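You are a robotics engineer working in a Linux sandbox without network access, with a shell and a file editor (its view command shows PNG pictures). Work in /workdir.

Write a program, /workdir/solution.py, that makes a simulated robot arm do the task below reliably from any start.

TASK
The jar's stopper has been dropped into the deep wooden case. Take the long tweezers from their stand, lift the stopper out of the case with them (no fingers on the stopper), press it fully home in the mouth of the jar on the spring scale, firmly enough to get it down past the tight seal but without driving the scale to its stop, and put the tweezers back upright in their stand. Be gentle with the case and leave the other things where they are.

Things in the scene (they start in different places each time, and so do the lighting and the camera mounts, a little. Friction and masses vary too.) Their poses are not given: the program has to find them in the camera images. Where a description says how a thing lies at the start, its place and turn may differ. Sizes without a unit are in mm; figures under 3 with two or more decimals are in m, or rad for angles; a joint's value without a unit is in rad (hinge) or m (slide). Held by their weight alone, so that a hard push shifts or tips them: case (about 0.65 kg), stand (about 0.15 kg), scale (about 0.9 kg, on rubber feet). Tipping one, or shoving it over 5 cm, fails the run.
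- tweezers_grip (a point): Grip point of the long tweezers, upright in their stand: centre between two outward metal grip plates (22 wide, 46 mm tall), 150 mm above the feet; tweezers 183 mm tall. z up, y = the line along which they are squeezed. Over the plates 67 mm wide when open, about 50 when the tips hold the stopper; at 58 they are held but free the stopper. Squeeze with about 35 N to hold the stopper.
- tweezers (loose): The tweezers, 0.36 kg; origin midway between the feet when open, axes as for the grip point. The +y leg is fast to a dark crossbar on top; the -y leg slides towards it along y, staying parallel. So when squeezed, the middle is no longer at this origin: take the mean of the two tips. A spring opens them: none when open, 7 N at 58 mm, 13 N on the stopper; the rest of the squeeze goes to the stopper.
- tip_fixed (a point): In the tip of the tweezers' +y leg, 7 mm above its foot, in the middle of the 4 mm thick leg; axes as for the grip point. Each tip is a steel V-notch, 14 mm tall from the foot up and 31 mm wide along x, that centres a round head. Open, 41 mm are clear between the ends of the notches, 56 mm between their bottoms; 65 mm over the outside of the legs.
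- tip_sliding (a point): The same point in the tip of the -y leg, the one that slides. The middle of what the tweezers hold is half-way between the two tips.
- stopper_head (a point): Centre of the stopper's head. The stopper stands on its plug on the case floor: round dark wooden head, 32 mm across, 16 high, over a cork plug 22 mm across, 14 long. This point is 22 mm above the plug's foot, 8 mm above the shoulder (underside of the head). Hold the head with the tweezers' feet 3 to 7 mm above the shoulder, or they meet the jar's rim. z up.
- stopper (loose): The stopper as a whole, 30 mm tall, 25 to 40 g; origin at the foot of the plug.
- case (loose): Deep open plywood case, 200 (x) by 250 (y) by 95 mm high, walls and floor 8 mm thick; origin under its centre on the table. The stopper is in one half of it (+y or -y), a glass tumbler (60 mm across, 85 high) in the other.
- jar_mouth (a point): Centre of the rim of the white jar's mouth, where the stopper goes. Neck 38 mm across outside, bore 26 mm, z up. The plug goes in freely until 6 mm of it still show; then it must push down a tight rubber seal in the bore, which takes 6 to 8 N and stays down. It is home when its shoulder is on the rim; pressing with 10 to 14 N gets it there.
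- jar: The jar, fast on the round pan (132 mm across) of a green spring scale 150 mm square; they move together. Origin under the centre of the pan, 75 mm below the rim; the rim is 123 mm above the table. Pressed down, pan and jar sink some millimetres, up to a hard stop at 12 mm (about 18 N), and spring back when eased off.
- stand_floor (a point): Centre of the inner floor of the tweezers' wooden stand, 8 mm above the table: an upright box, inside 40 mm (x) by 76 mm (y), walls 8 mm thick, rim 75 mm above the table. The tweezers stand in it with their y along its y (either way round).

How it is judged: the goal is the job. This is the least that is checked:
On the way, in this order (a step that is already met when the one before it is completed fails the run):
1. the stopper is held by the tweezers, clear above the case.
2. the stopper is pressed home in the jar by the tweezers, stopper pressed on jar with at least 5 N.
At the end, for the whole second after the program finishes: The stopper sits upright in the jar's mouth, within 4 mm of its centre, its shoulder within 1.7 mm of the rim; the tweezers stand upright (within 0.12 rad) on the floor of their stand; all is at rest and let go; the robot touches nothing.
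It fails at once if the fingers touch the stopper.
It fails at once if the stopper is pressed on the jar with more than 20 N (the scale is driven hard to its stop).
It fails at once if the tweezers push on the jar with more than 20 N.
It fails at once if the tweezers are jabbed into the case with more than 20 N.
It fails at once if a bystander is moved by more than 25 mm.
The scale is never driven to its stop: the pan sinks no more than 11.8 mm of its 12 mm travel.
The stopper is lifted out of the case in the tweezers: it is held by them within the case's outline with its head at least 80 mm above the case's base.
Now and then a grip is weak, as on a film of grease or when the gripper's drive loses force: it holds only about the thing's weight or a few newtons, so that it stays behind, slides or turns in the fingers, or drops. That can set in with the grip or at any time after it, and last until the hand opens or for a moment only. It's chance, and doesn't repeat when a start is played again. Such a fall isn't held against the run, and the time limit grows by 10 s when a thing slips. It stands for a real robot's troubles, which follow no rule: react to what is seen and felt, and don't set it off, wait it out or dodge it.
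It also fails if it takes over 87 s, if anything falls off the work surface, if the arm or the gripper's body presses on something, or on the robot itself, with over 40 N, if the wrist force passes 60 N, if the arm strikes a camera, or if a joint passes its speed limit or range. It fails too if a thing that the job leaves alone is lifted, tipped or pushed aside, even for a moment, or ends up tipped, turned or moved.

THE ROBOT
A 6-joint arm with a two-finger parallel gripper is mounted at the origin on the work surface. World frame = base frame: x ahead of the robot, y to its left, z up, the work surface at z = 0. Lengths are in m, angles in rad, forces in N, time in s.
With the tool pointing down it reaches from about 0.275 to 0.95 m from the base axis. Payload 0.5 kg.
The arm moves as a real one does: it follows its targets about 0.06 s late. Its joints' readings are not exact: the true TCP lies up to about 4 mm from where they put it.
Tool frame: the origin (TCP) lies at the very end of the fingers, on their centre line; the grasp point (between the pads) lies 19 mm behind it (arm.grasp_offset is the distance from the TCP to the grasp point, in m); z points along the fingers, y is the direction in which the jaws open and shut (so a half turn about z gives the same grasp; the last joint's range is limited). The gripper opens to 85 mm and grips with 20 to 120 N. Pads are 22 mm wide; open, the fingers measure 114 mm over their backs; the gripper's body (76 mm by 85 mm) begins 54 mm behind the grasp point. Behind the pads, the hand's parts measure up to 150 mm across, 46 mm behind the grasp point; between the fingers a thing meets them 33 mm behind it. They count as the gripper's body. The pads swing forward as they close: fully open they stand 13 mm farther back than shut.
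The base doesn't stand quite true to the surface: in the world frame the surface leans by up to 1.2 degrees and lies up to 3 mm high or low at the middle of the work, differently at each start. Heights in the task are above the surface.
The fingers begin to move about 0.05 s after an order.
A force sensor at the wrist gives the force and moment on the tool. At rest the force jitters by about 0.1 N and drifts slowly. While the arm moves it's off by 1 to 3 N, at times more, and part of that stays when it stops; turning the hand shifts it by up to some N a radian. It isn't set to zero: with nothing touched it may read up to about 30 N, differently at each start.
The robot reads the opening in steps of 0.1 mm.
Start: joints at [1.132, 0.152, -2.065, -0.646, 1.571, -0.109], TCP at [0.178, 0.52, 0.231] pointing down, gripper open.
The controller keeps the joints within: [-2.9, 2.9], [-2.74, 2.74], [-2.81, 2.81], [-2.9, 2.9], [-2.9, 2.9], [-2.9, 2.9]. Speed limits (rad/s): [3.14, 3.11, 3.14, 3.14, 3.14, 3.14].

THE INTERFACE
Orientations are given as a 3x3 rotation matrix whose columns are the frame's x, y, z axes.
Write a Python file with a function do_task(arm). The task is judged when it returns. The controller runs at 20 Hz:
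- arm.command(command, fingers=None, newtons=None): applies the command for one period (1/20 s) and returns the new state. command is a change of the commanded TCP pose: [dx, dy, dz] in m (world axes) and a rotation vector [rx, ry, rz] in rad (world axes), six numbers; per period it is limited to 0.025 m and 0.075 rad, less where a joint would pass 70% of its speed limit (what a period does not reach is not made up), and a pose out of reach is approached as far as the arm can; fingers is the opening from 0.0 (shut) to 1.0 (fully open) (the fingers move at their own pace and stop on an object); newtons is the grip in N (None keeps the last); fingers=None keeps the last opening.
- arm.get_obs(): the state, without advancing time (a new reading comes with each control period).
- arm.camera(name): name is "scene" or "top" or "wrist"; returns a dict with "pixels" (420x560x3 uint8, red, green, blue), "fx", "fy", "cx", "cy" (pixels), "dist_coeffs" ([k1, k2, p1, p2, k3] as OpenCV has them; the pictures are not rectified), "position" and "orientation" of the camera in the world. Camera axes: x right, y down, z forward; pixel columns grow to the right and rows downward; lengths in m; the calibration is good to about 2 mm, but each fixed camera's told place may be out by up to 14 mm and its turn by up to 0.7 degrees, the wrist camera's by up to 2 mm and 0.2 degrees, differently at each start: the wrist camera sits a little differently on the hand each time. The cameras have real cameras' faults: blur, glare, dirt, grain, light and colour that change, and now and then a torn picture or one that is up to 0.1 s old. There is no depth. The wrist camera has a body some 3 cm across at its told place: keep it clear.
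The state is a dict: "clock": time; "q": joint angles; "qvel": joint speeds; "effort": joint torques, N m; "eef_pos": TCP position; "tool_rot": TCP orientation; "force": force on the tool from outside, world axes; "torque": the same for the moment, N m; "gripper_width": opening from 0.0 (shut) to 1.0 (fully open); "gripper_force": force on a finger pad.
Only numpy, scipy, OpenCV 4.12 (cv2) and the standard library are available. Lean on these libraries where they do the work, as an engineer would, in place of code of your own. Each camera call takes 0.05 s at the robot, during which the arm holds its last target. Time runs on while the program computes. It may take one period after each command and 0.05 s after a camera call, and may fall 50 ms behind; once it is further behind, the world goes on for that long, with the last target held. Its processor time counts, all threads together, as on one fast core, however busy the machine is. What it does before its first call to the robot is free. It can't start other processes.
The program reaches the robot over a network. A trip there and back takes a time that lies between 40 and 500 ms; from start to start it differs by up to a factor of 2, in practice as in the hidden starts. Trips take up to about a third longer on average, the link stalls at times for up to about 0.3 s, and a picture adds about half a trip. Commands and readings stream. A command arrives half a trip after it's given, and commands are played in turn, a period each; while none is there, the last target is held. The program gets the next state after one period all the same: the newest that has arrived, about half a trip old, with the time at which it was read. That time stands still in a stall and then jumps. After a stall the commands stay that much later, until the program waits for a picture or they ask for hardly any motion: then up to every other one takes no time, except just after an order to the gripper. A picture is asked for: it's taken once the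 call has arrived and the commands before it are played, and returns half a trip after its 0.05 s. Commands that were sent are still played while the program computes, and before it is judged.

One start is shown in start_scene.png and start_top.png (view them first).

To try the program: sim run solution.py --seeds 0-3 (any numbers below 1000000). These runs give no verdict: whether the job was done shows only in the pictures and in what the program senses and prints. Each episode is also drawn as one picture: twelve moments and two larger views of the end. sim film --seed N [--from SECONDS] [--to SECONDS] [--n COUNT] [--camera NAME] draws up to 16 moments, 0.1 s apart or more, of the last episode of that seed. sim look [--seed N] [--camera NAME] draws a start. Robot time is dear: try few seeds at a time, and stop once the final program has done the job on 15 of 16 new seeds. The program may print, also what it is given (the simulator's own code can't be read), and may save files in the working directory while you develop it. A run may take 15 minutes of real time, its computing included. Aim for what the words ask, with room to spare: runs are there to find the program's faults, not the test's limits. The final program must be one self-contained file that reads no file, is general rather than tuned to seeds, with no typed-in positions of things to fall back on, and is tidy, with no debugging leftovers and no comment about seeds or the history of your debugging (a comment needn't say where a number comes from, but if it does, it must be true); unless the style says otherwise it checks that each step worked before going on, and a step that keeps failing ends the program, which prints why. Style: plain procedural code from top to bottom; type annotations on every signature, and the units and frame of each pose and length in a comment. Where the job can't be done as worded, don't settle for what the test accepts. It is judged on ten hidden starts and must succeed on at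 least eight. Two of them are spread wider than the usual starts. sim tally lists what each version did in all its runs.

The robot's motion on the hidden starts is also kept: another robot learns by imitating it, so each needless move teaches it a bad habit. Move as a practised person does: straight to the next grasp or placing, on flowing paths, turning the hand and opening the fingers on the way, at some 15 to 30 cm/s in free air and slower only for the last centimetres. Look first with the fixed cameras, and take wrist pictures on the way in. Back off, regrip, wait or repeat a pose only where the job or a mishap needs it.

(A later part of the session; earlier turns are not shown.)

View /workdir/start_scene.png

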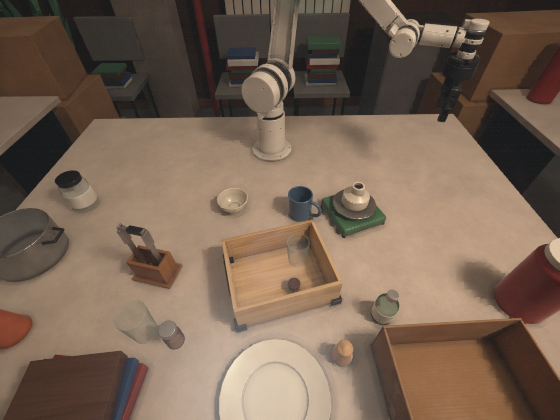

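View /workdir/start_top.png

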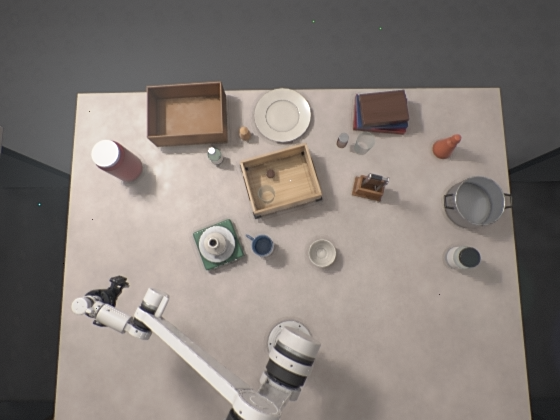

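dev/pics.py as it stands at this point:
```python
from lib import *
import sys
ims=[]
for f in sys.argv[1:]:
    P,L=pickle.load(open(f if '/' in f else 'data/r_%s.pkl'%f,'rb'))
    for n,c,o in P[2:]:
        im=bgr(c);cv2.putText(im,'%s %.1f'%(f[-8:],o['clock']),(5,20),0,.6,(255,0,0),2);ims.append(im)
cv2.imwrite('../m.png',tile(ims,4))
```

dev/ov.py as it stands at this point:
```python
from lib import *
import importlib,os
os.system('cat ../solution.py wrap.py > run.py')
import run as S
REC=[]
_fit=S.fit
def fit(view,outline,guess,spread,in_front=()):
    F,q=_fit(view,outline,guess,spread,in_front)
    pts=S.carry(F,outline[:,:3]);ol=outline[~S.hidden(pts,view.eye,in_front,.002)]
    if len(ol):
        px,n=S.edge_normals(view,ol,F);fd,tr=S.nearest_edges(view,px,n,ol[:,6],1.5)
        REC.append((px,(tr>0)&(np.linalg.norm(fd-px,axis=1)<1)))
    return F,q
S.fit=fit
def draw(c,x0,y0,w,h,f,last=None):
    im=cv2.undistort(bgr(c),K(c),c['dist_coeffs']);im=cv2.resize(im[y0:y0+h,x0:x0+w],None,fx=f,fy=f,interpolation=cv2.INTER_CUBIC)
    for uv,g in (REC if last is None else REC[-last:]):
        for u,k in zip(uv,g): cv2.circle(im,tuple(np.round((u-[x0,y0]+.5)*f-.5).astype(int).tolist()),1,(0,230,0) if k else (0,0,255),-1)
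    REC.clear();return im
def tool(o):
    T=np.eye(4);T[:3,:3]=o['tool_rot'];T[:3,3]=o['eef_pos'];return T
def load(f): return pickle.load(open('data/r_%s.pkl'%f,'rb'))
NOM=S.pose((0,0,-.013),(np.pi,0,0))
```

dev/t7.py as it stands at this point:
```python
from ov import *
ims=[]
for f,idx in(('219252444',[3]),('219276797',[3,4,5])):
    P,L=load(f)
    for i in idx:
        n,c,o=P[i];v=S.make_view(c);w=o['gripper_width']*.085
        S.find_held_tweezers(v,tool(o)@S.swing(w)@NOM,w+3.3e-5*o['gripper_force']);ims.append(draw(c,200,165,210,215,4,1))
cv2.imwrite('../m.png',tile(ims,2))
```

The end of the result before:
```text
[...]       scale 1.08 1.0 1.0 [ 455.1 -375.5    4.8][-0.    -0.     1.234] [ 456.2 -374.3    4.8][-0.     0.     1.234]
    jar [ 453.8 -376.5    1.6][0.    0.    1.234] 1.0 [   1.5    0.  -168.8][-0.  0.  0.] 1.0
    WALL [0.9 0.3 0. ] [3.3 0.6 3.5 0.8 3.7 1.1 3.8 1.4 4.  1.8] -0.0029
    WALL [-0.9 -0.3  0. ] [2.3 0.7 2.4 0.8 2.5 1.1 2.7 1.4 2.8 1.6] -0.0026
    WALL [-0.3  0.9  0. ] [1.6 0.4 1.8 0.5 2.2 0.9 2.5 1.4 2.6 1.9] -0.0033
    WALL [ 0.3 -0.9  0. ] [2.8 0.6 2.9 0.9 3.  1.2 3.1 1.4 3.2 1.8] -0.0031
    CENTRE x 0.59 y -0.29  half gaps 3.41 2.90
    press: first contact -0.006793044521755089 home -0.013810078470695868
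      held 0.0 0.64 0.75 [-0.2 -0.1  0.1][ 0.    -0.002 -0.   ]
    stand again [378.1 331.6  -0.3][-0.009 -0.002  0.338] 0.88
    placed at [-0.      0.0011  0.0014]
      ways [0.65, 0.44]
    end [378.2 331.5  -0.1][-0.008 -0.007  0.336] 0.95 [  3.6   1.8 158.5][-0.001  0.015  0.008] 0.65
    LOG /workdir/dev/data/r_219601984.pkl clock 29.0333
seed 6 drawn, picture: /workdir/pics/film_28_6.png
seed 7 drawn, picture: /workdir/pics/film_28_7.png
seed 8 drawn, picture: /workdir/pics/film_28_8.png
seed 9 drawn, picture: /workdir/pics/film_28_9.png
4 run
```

```bash
cd /workdir/dev; python3 pics.py 219616946 219603862; cat > t7.py <<'E'
from ov import *
ims=[]
for f,idx in(('219616946',[3,4,5]),('219603862',[3])):
    P,L=load(f)
    for i in idx:
        n,c,o=P[i];v=S.make_view(c);w=o['gripper_width']*.085
        S.find_held_tweezers(v,tool(o)@S.swing(w)@NOM,w+3.3e-5*o['gripper_force']);ims.append(cv2.convertScaleAbs(draw(c,200,165,210,215,4,1),alpha=1.6))
cv2.imwrite('../m2.png',tile(ims,2))
E
python3 t7.py
```

View /workdir/m.png

View /workdir/m2.png

```text
  held 0.004 0.41 0.45 [3.7 0.7 1.2][0.001 0.008 0.001]
  held 0.0 0.43 0.45 [ 1.4  0.7 -2. ][-0.001  0.002  0.001]
  held 0.004 0.4 0.46 [3.3 0.6 0.9][0.004 0.013 0.002]
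  held 0.0 0.48 0.54 [ 0.4 -0.3 -0.1][-0.001  0.033  0.001]
```

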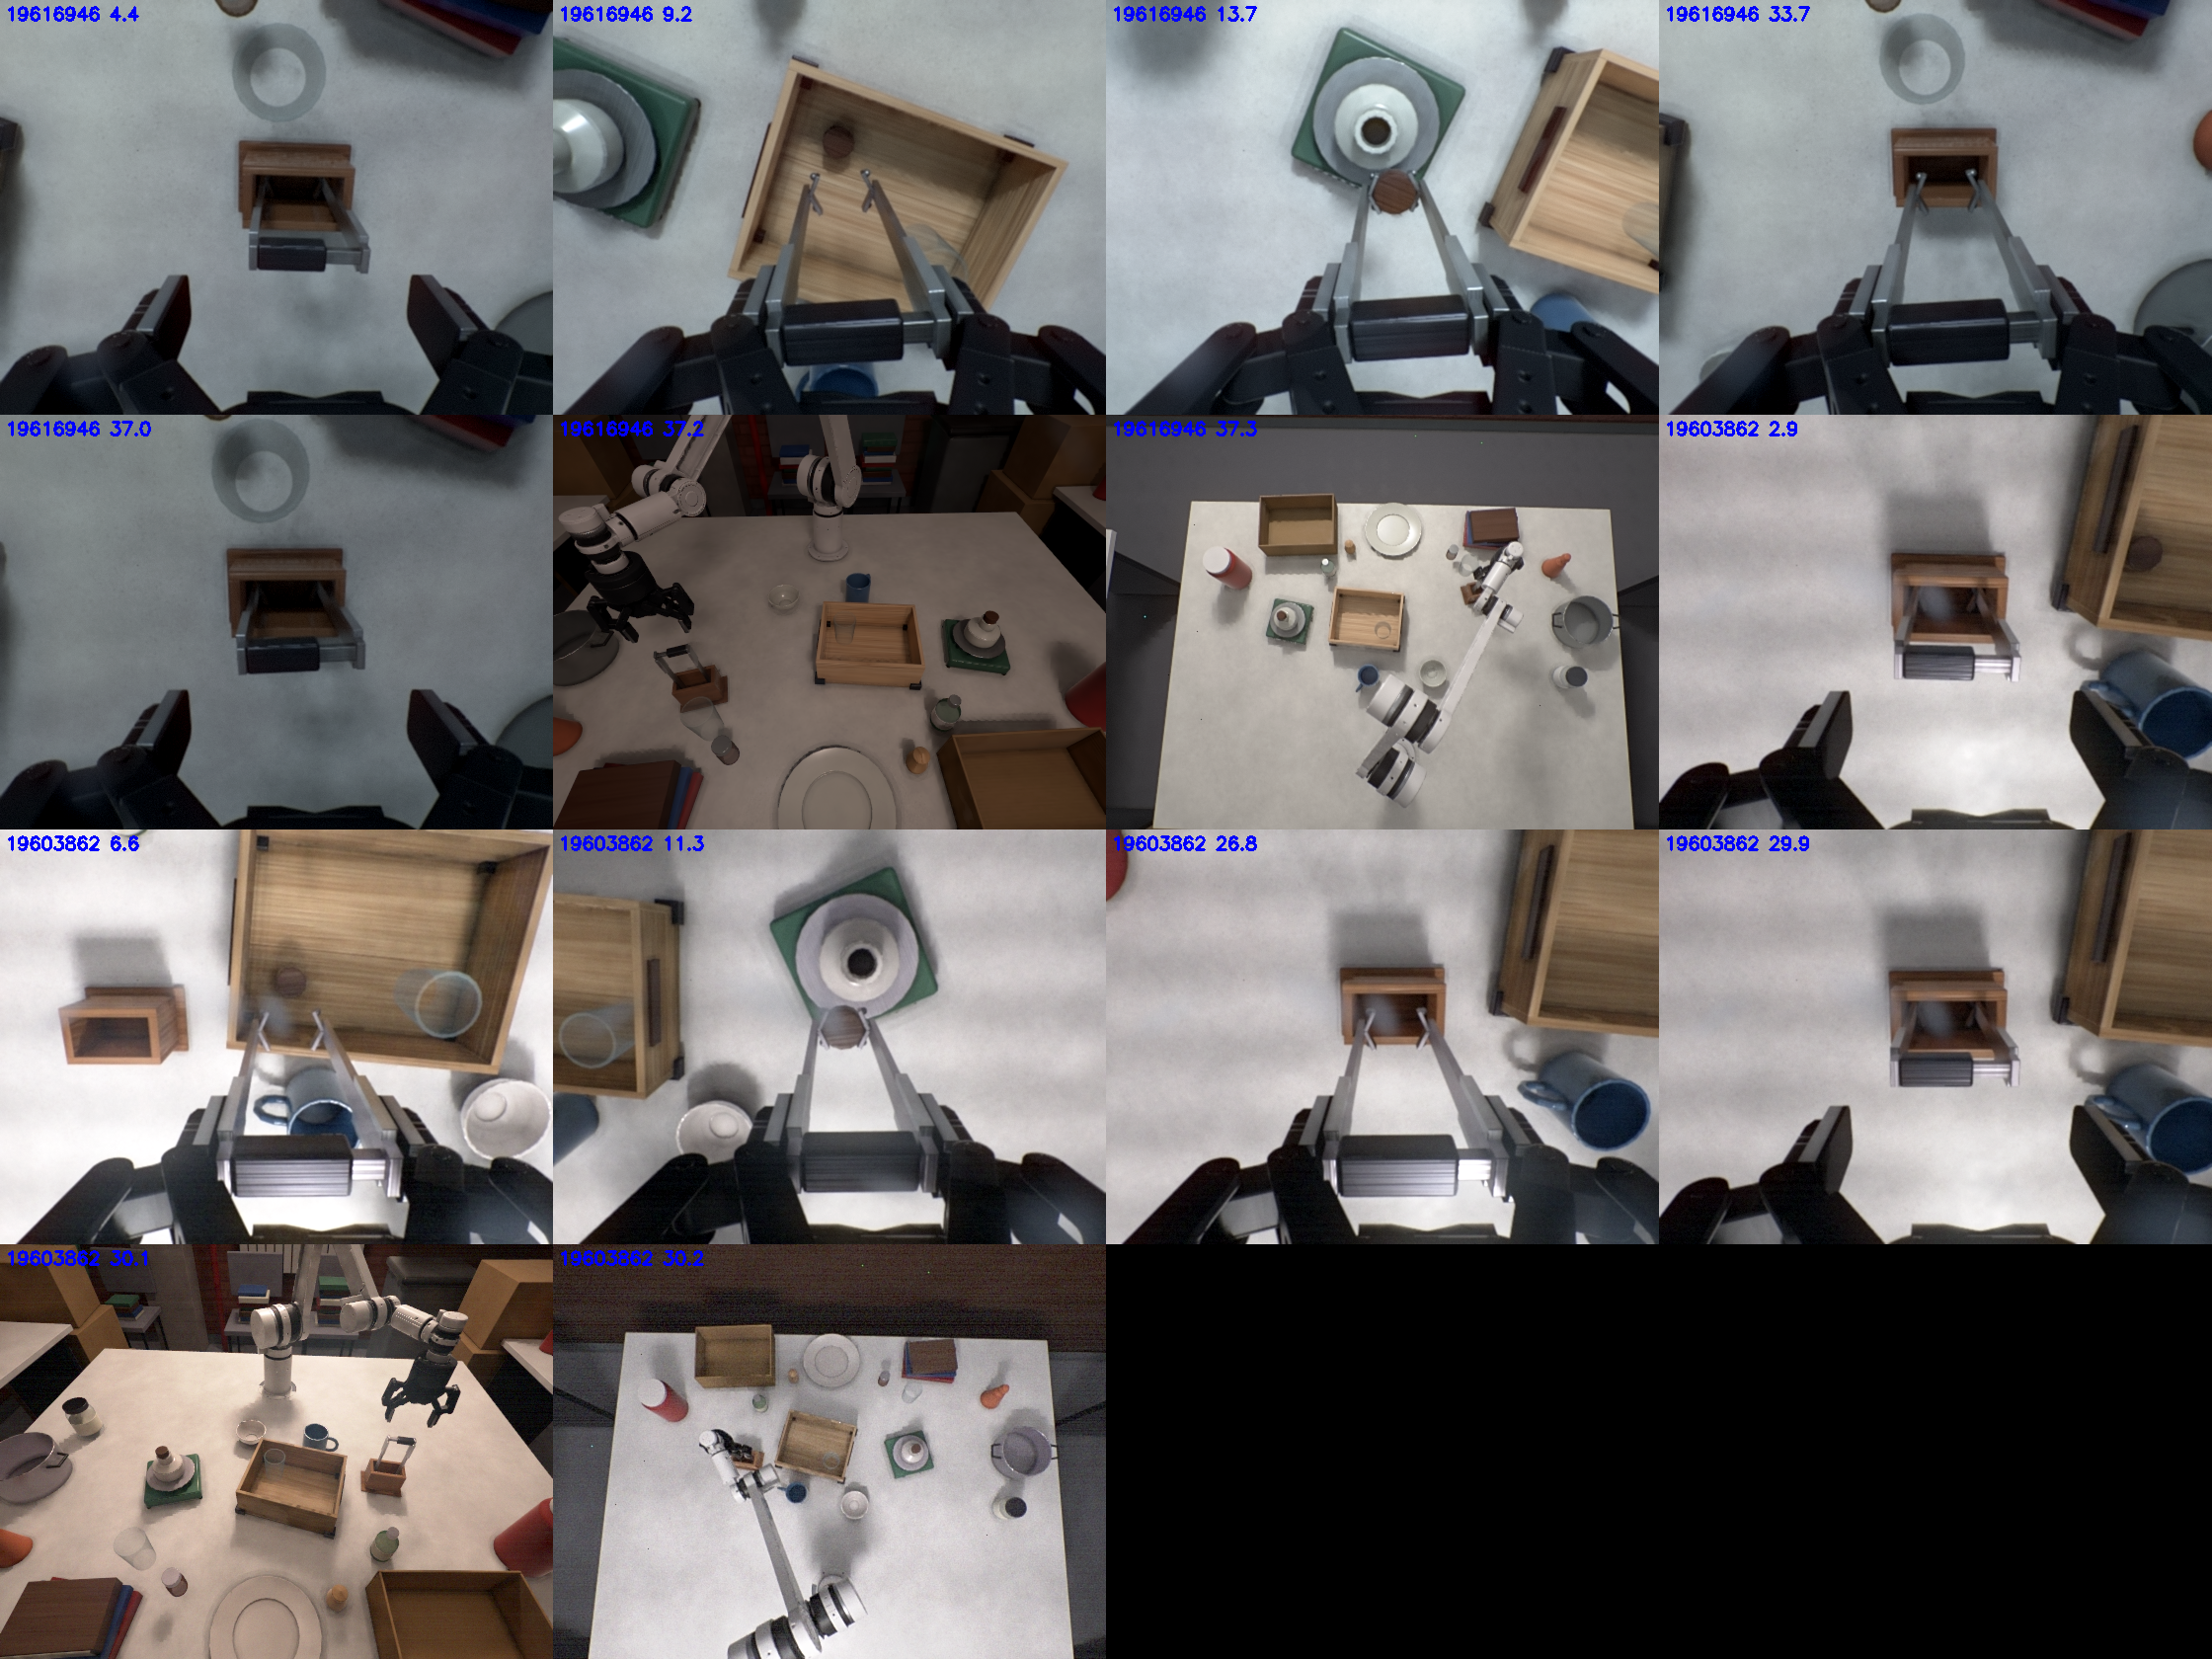

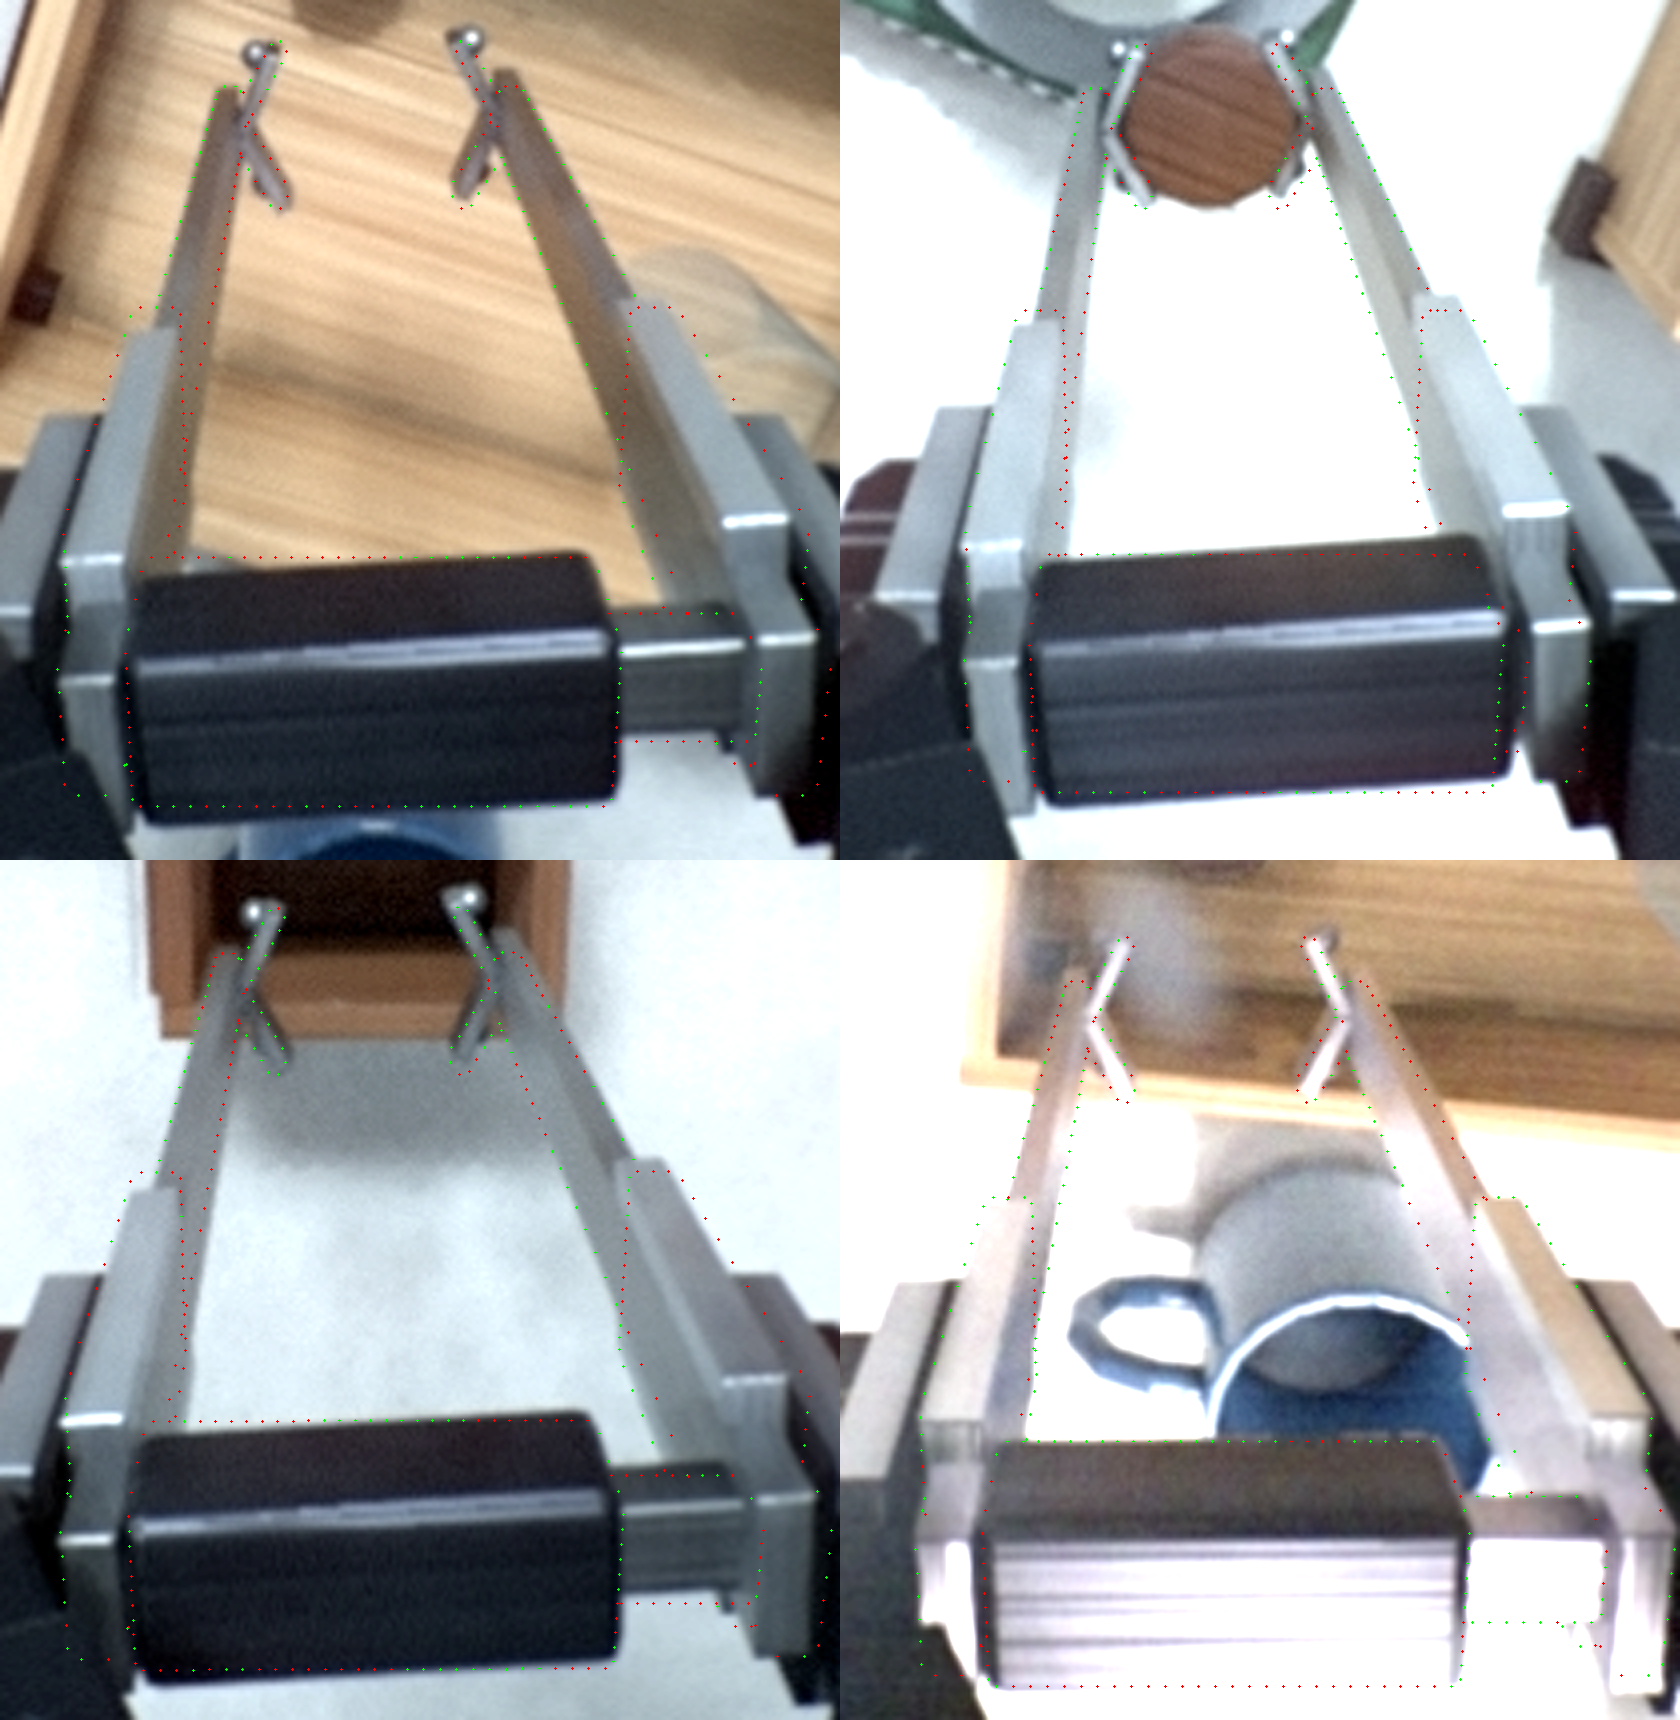

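```bash
cd /workdir/dev; cat > t10.py <<'E'
from ov import *
import io,contextlib
ims=[]
for f in sorted(glob.glob('data/r_*'))[2:]:
    P,L=pickle.load(open(f,'rb'));n,c,o=P[2];v=S.make_view(c);T=tool(o);H=S.hand_blocks(T,.085)
    near=S.pose(np.r_[S.carry(T,np.array([-.01,0,0]))[:2],0],(S.yaw_of(T@S.pose(turn=(np.pi,0,0))))*S.UP)
    st,q=S.find_stand(v,near,.035,H);out=''
    for turn in(.12,0):
      for way in(0,np.pi):
        rough,sc=S.seek(v,S.CROSSBAR,st@S.pose(S.FLOOR*S.UP-S.FEET,way*S.UP),.008,.0007,turn,.04)
        tw,q=S.fit(v,S.silhouettes(S.tweezers_blocks(.067),S.carry(S.inverse(rough),v.eye)),rough,(.002,.002,.001,.012,.012,.03),H+S.placed(st,S.STAND_WALLS))
        out+=' | %.2f %.2f %6.3f %6.3f'%(sc,q,S.yaw_of(S.inverse(st)@rough),S.yaw_of(S.inverse(st)@tw))
        if way==0 and turn==0 and f[-10:-4] in('616946','446606','603862','437815'): ims.append(cv2.convertScaleAbs(draw(c,215,150,170,140,5,1),alpha=1.4))
    print(f[-10:-4],out)
cv2.imwrite('../m.png',tile(ims,2))
for f in sorted(glob.glob('data/p0_*')):
    d=pickle.load(open(f,'rb'));V=[S.make_view(d[n]) for n in('top','scene')]
    case,_=S.find_on_table(V,S.CASE_FAR,np.pi,np.pi/30);C=S.refine_in_both(V,S.CASE_FAR,case);M=[]
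    for v,ca in zip(V,C):
        loc=S.View(v.image,v.tint,v.matrix@ca,None);M.append(S.sweep(loc,S.HEAD+np.r_[0,0,.008,np.zeros(5)],np.array([-.07,-.096]),np.array([.07,.096]),.002,np.zeros(1))[0])
    M.append(M[0]+.5*cv2.dilate(M[1],np.ones((7,7))));out=''
    for m in M:
        i,j=np.unravel_index(m.argmax(),m.shape);b=m[i,j];m=m.copy();m[max(i-10,0):i+10,max(j-10,0):j+10]=0;out+=' (%d %d) %.2f/%.2f'%(i,j,b,m.max())
    print(out)
E
python3 t10.py
```

View /workdir/m.png

```text
410928  | 0.82 0.74  0.000 -0.010 | 0.56 0.47 -3.142 -3.137 | 0.82 0.74  0.000 -0.010 | 0.56 0.47 -3.142 -3.137
411661  | 0.83 0.86 -0.000 -0.007 | 0.49 0.42  3.142 -3.124 | 0.83 0.86 -0.000 -0.007 | 0.49 0.42  3.142 -3.124
411771  | 0.78 0.83  0.000 -0.007 | 0.42 0.45  3.102  3.109 | 0.78 0.83  0.000 -0.007 | 0.38 0.39 -3.142  3.137
412887  | 0.56 0.74 -0.040 -0.008 | 0.49 0.44 -3.102 -3.081 | 0.56 0.73 -0.000 -0.007 | 0.47 0.40  3.142  3.141
437815  | 0.76 0.57  0.000  0.001 | 0.65 0.39 -3.102 -3.094 | 0.76 0.57  0.000  0.001 | 0.59 0.44 -3.142 -3.133
446606  | 0.82 0.54 -0.040 -0.029 | 0.43 0.47  3.102  3.122 | 0.81 0.61 -0.000  0.004 | 0.40 0.48  3.142  3.133
601984  | 0.81 0.79 -0.040 -0.008 | 0.51 0.32  3.142 -3.135 | 0.81 0.63 -0.000 -0.006 | 0.51 0.32  3.142 -3.135
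603862  | 0.78 0.61 -0.040 -0.017 | 0.37 0.46 -3.022 -2.985 | 0.77 0.68  0.000 -0.002 | 0.35 0.35 -3.142 -3.128
604677  | 0.92 0.81  0.000  0.006 | 0.38 0.36 -3.142 -3.135 | 0.92 0.81  0.000  0.006 | 0.38 0.36 -3.142 -3.135
616946  | 0.84 0.75  0.000 -0.010 | 0.44 0.40 -3.142 -3.130 | 0.84 0.75  0.000 -0.010 | 0.44 0.40 -3.142 -3.130
 (57 19) 0.91/0.38 (55 19) 0.86/0.29 (57 19) 1.34/0.52
 (49 31) 0.91/0.35 (51 30) 0.86/0.37 (49 31) 1.34/0.50
 (17 71) 0.69/0.30 (21 68) 0.53/0.42 (17 71) 0.95/0.37
 (14 85) 0.52/0.33 (17 81) 0.34/0.16 (14 85) 0.68/0.33
 (15 15) 0.81/0.25 (18 16) 0.76/0.52 (15 15) 1.19/0.42
 (20 24) 0.92/0.28 (24 23) 0.92/0.31 (20 24) 1.38/0.40
 (34 64) 0.80/0.24 (41 62) 0.80/0.48 (35 64) 1.09/0.39
 (59 82) 0.55/0.34 (58 81) 0.80/0.40 (59 82) 0.95/0.39
 (43 68) 0.90/0.42 (47 70) 0.84/0.39 (43 68) 1.32/0.42
 (23 77) 0.78/0.22 (26 76) 0.80/0.33 (23 77) 1.18/0.32
 (53 75) 0.78/0.32 (61 84) 0.64/0.50 (53 75) 1.10/0.45
 (45 72) 0.89/0.34 (45 71) 0.83/0.36 (45 72) 1.31/0.47
 (22 57) 0.73/0.23 (29 59) 0.78/0.51 (22 57) 1.08/0.36
 (36 26) 0.56/0.36 (35 27) 0.82/0.60 (36 26) 0.97/0.56
```

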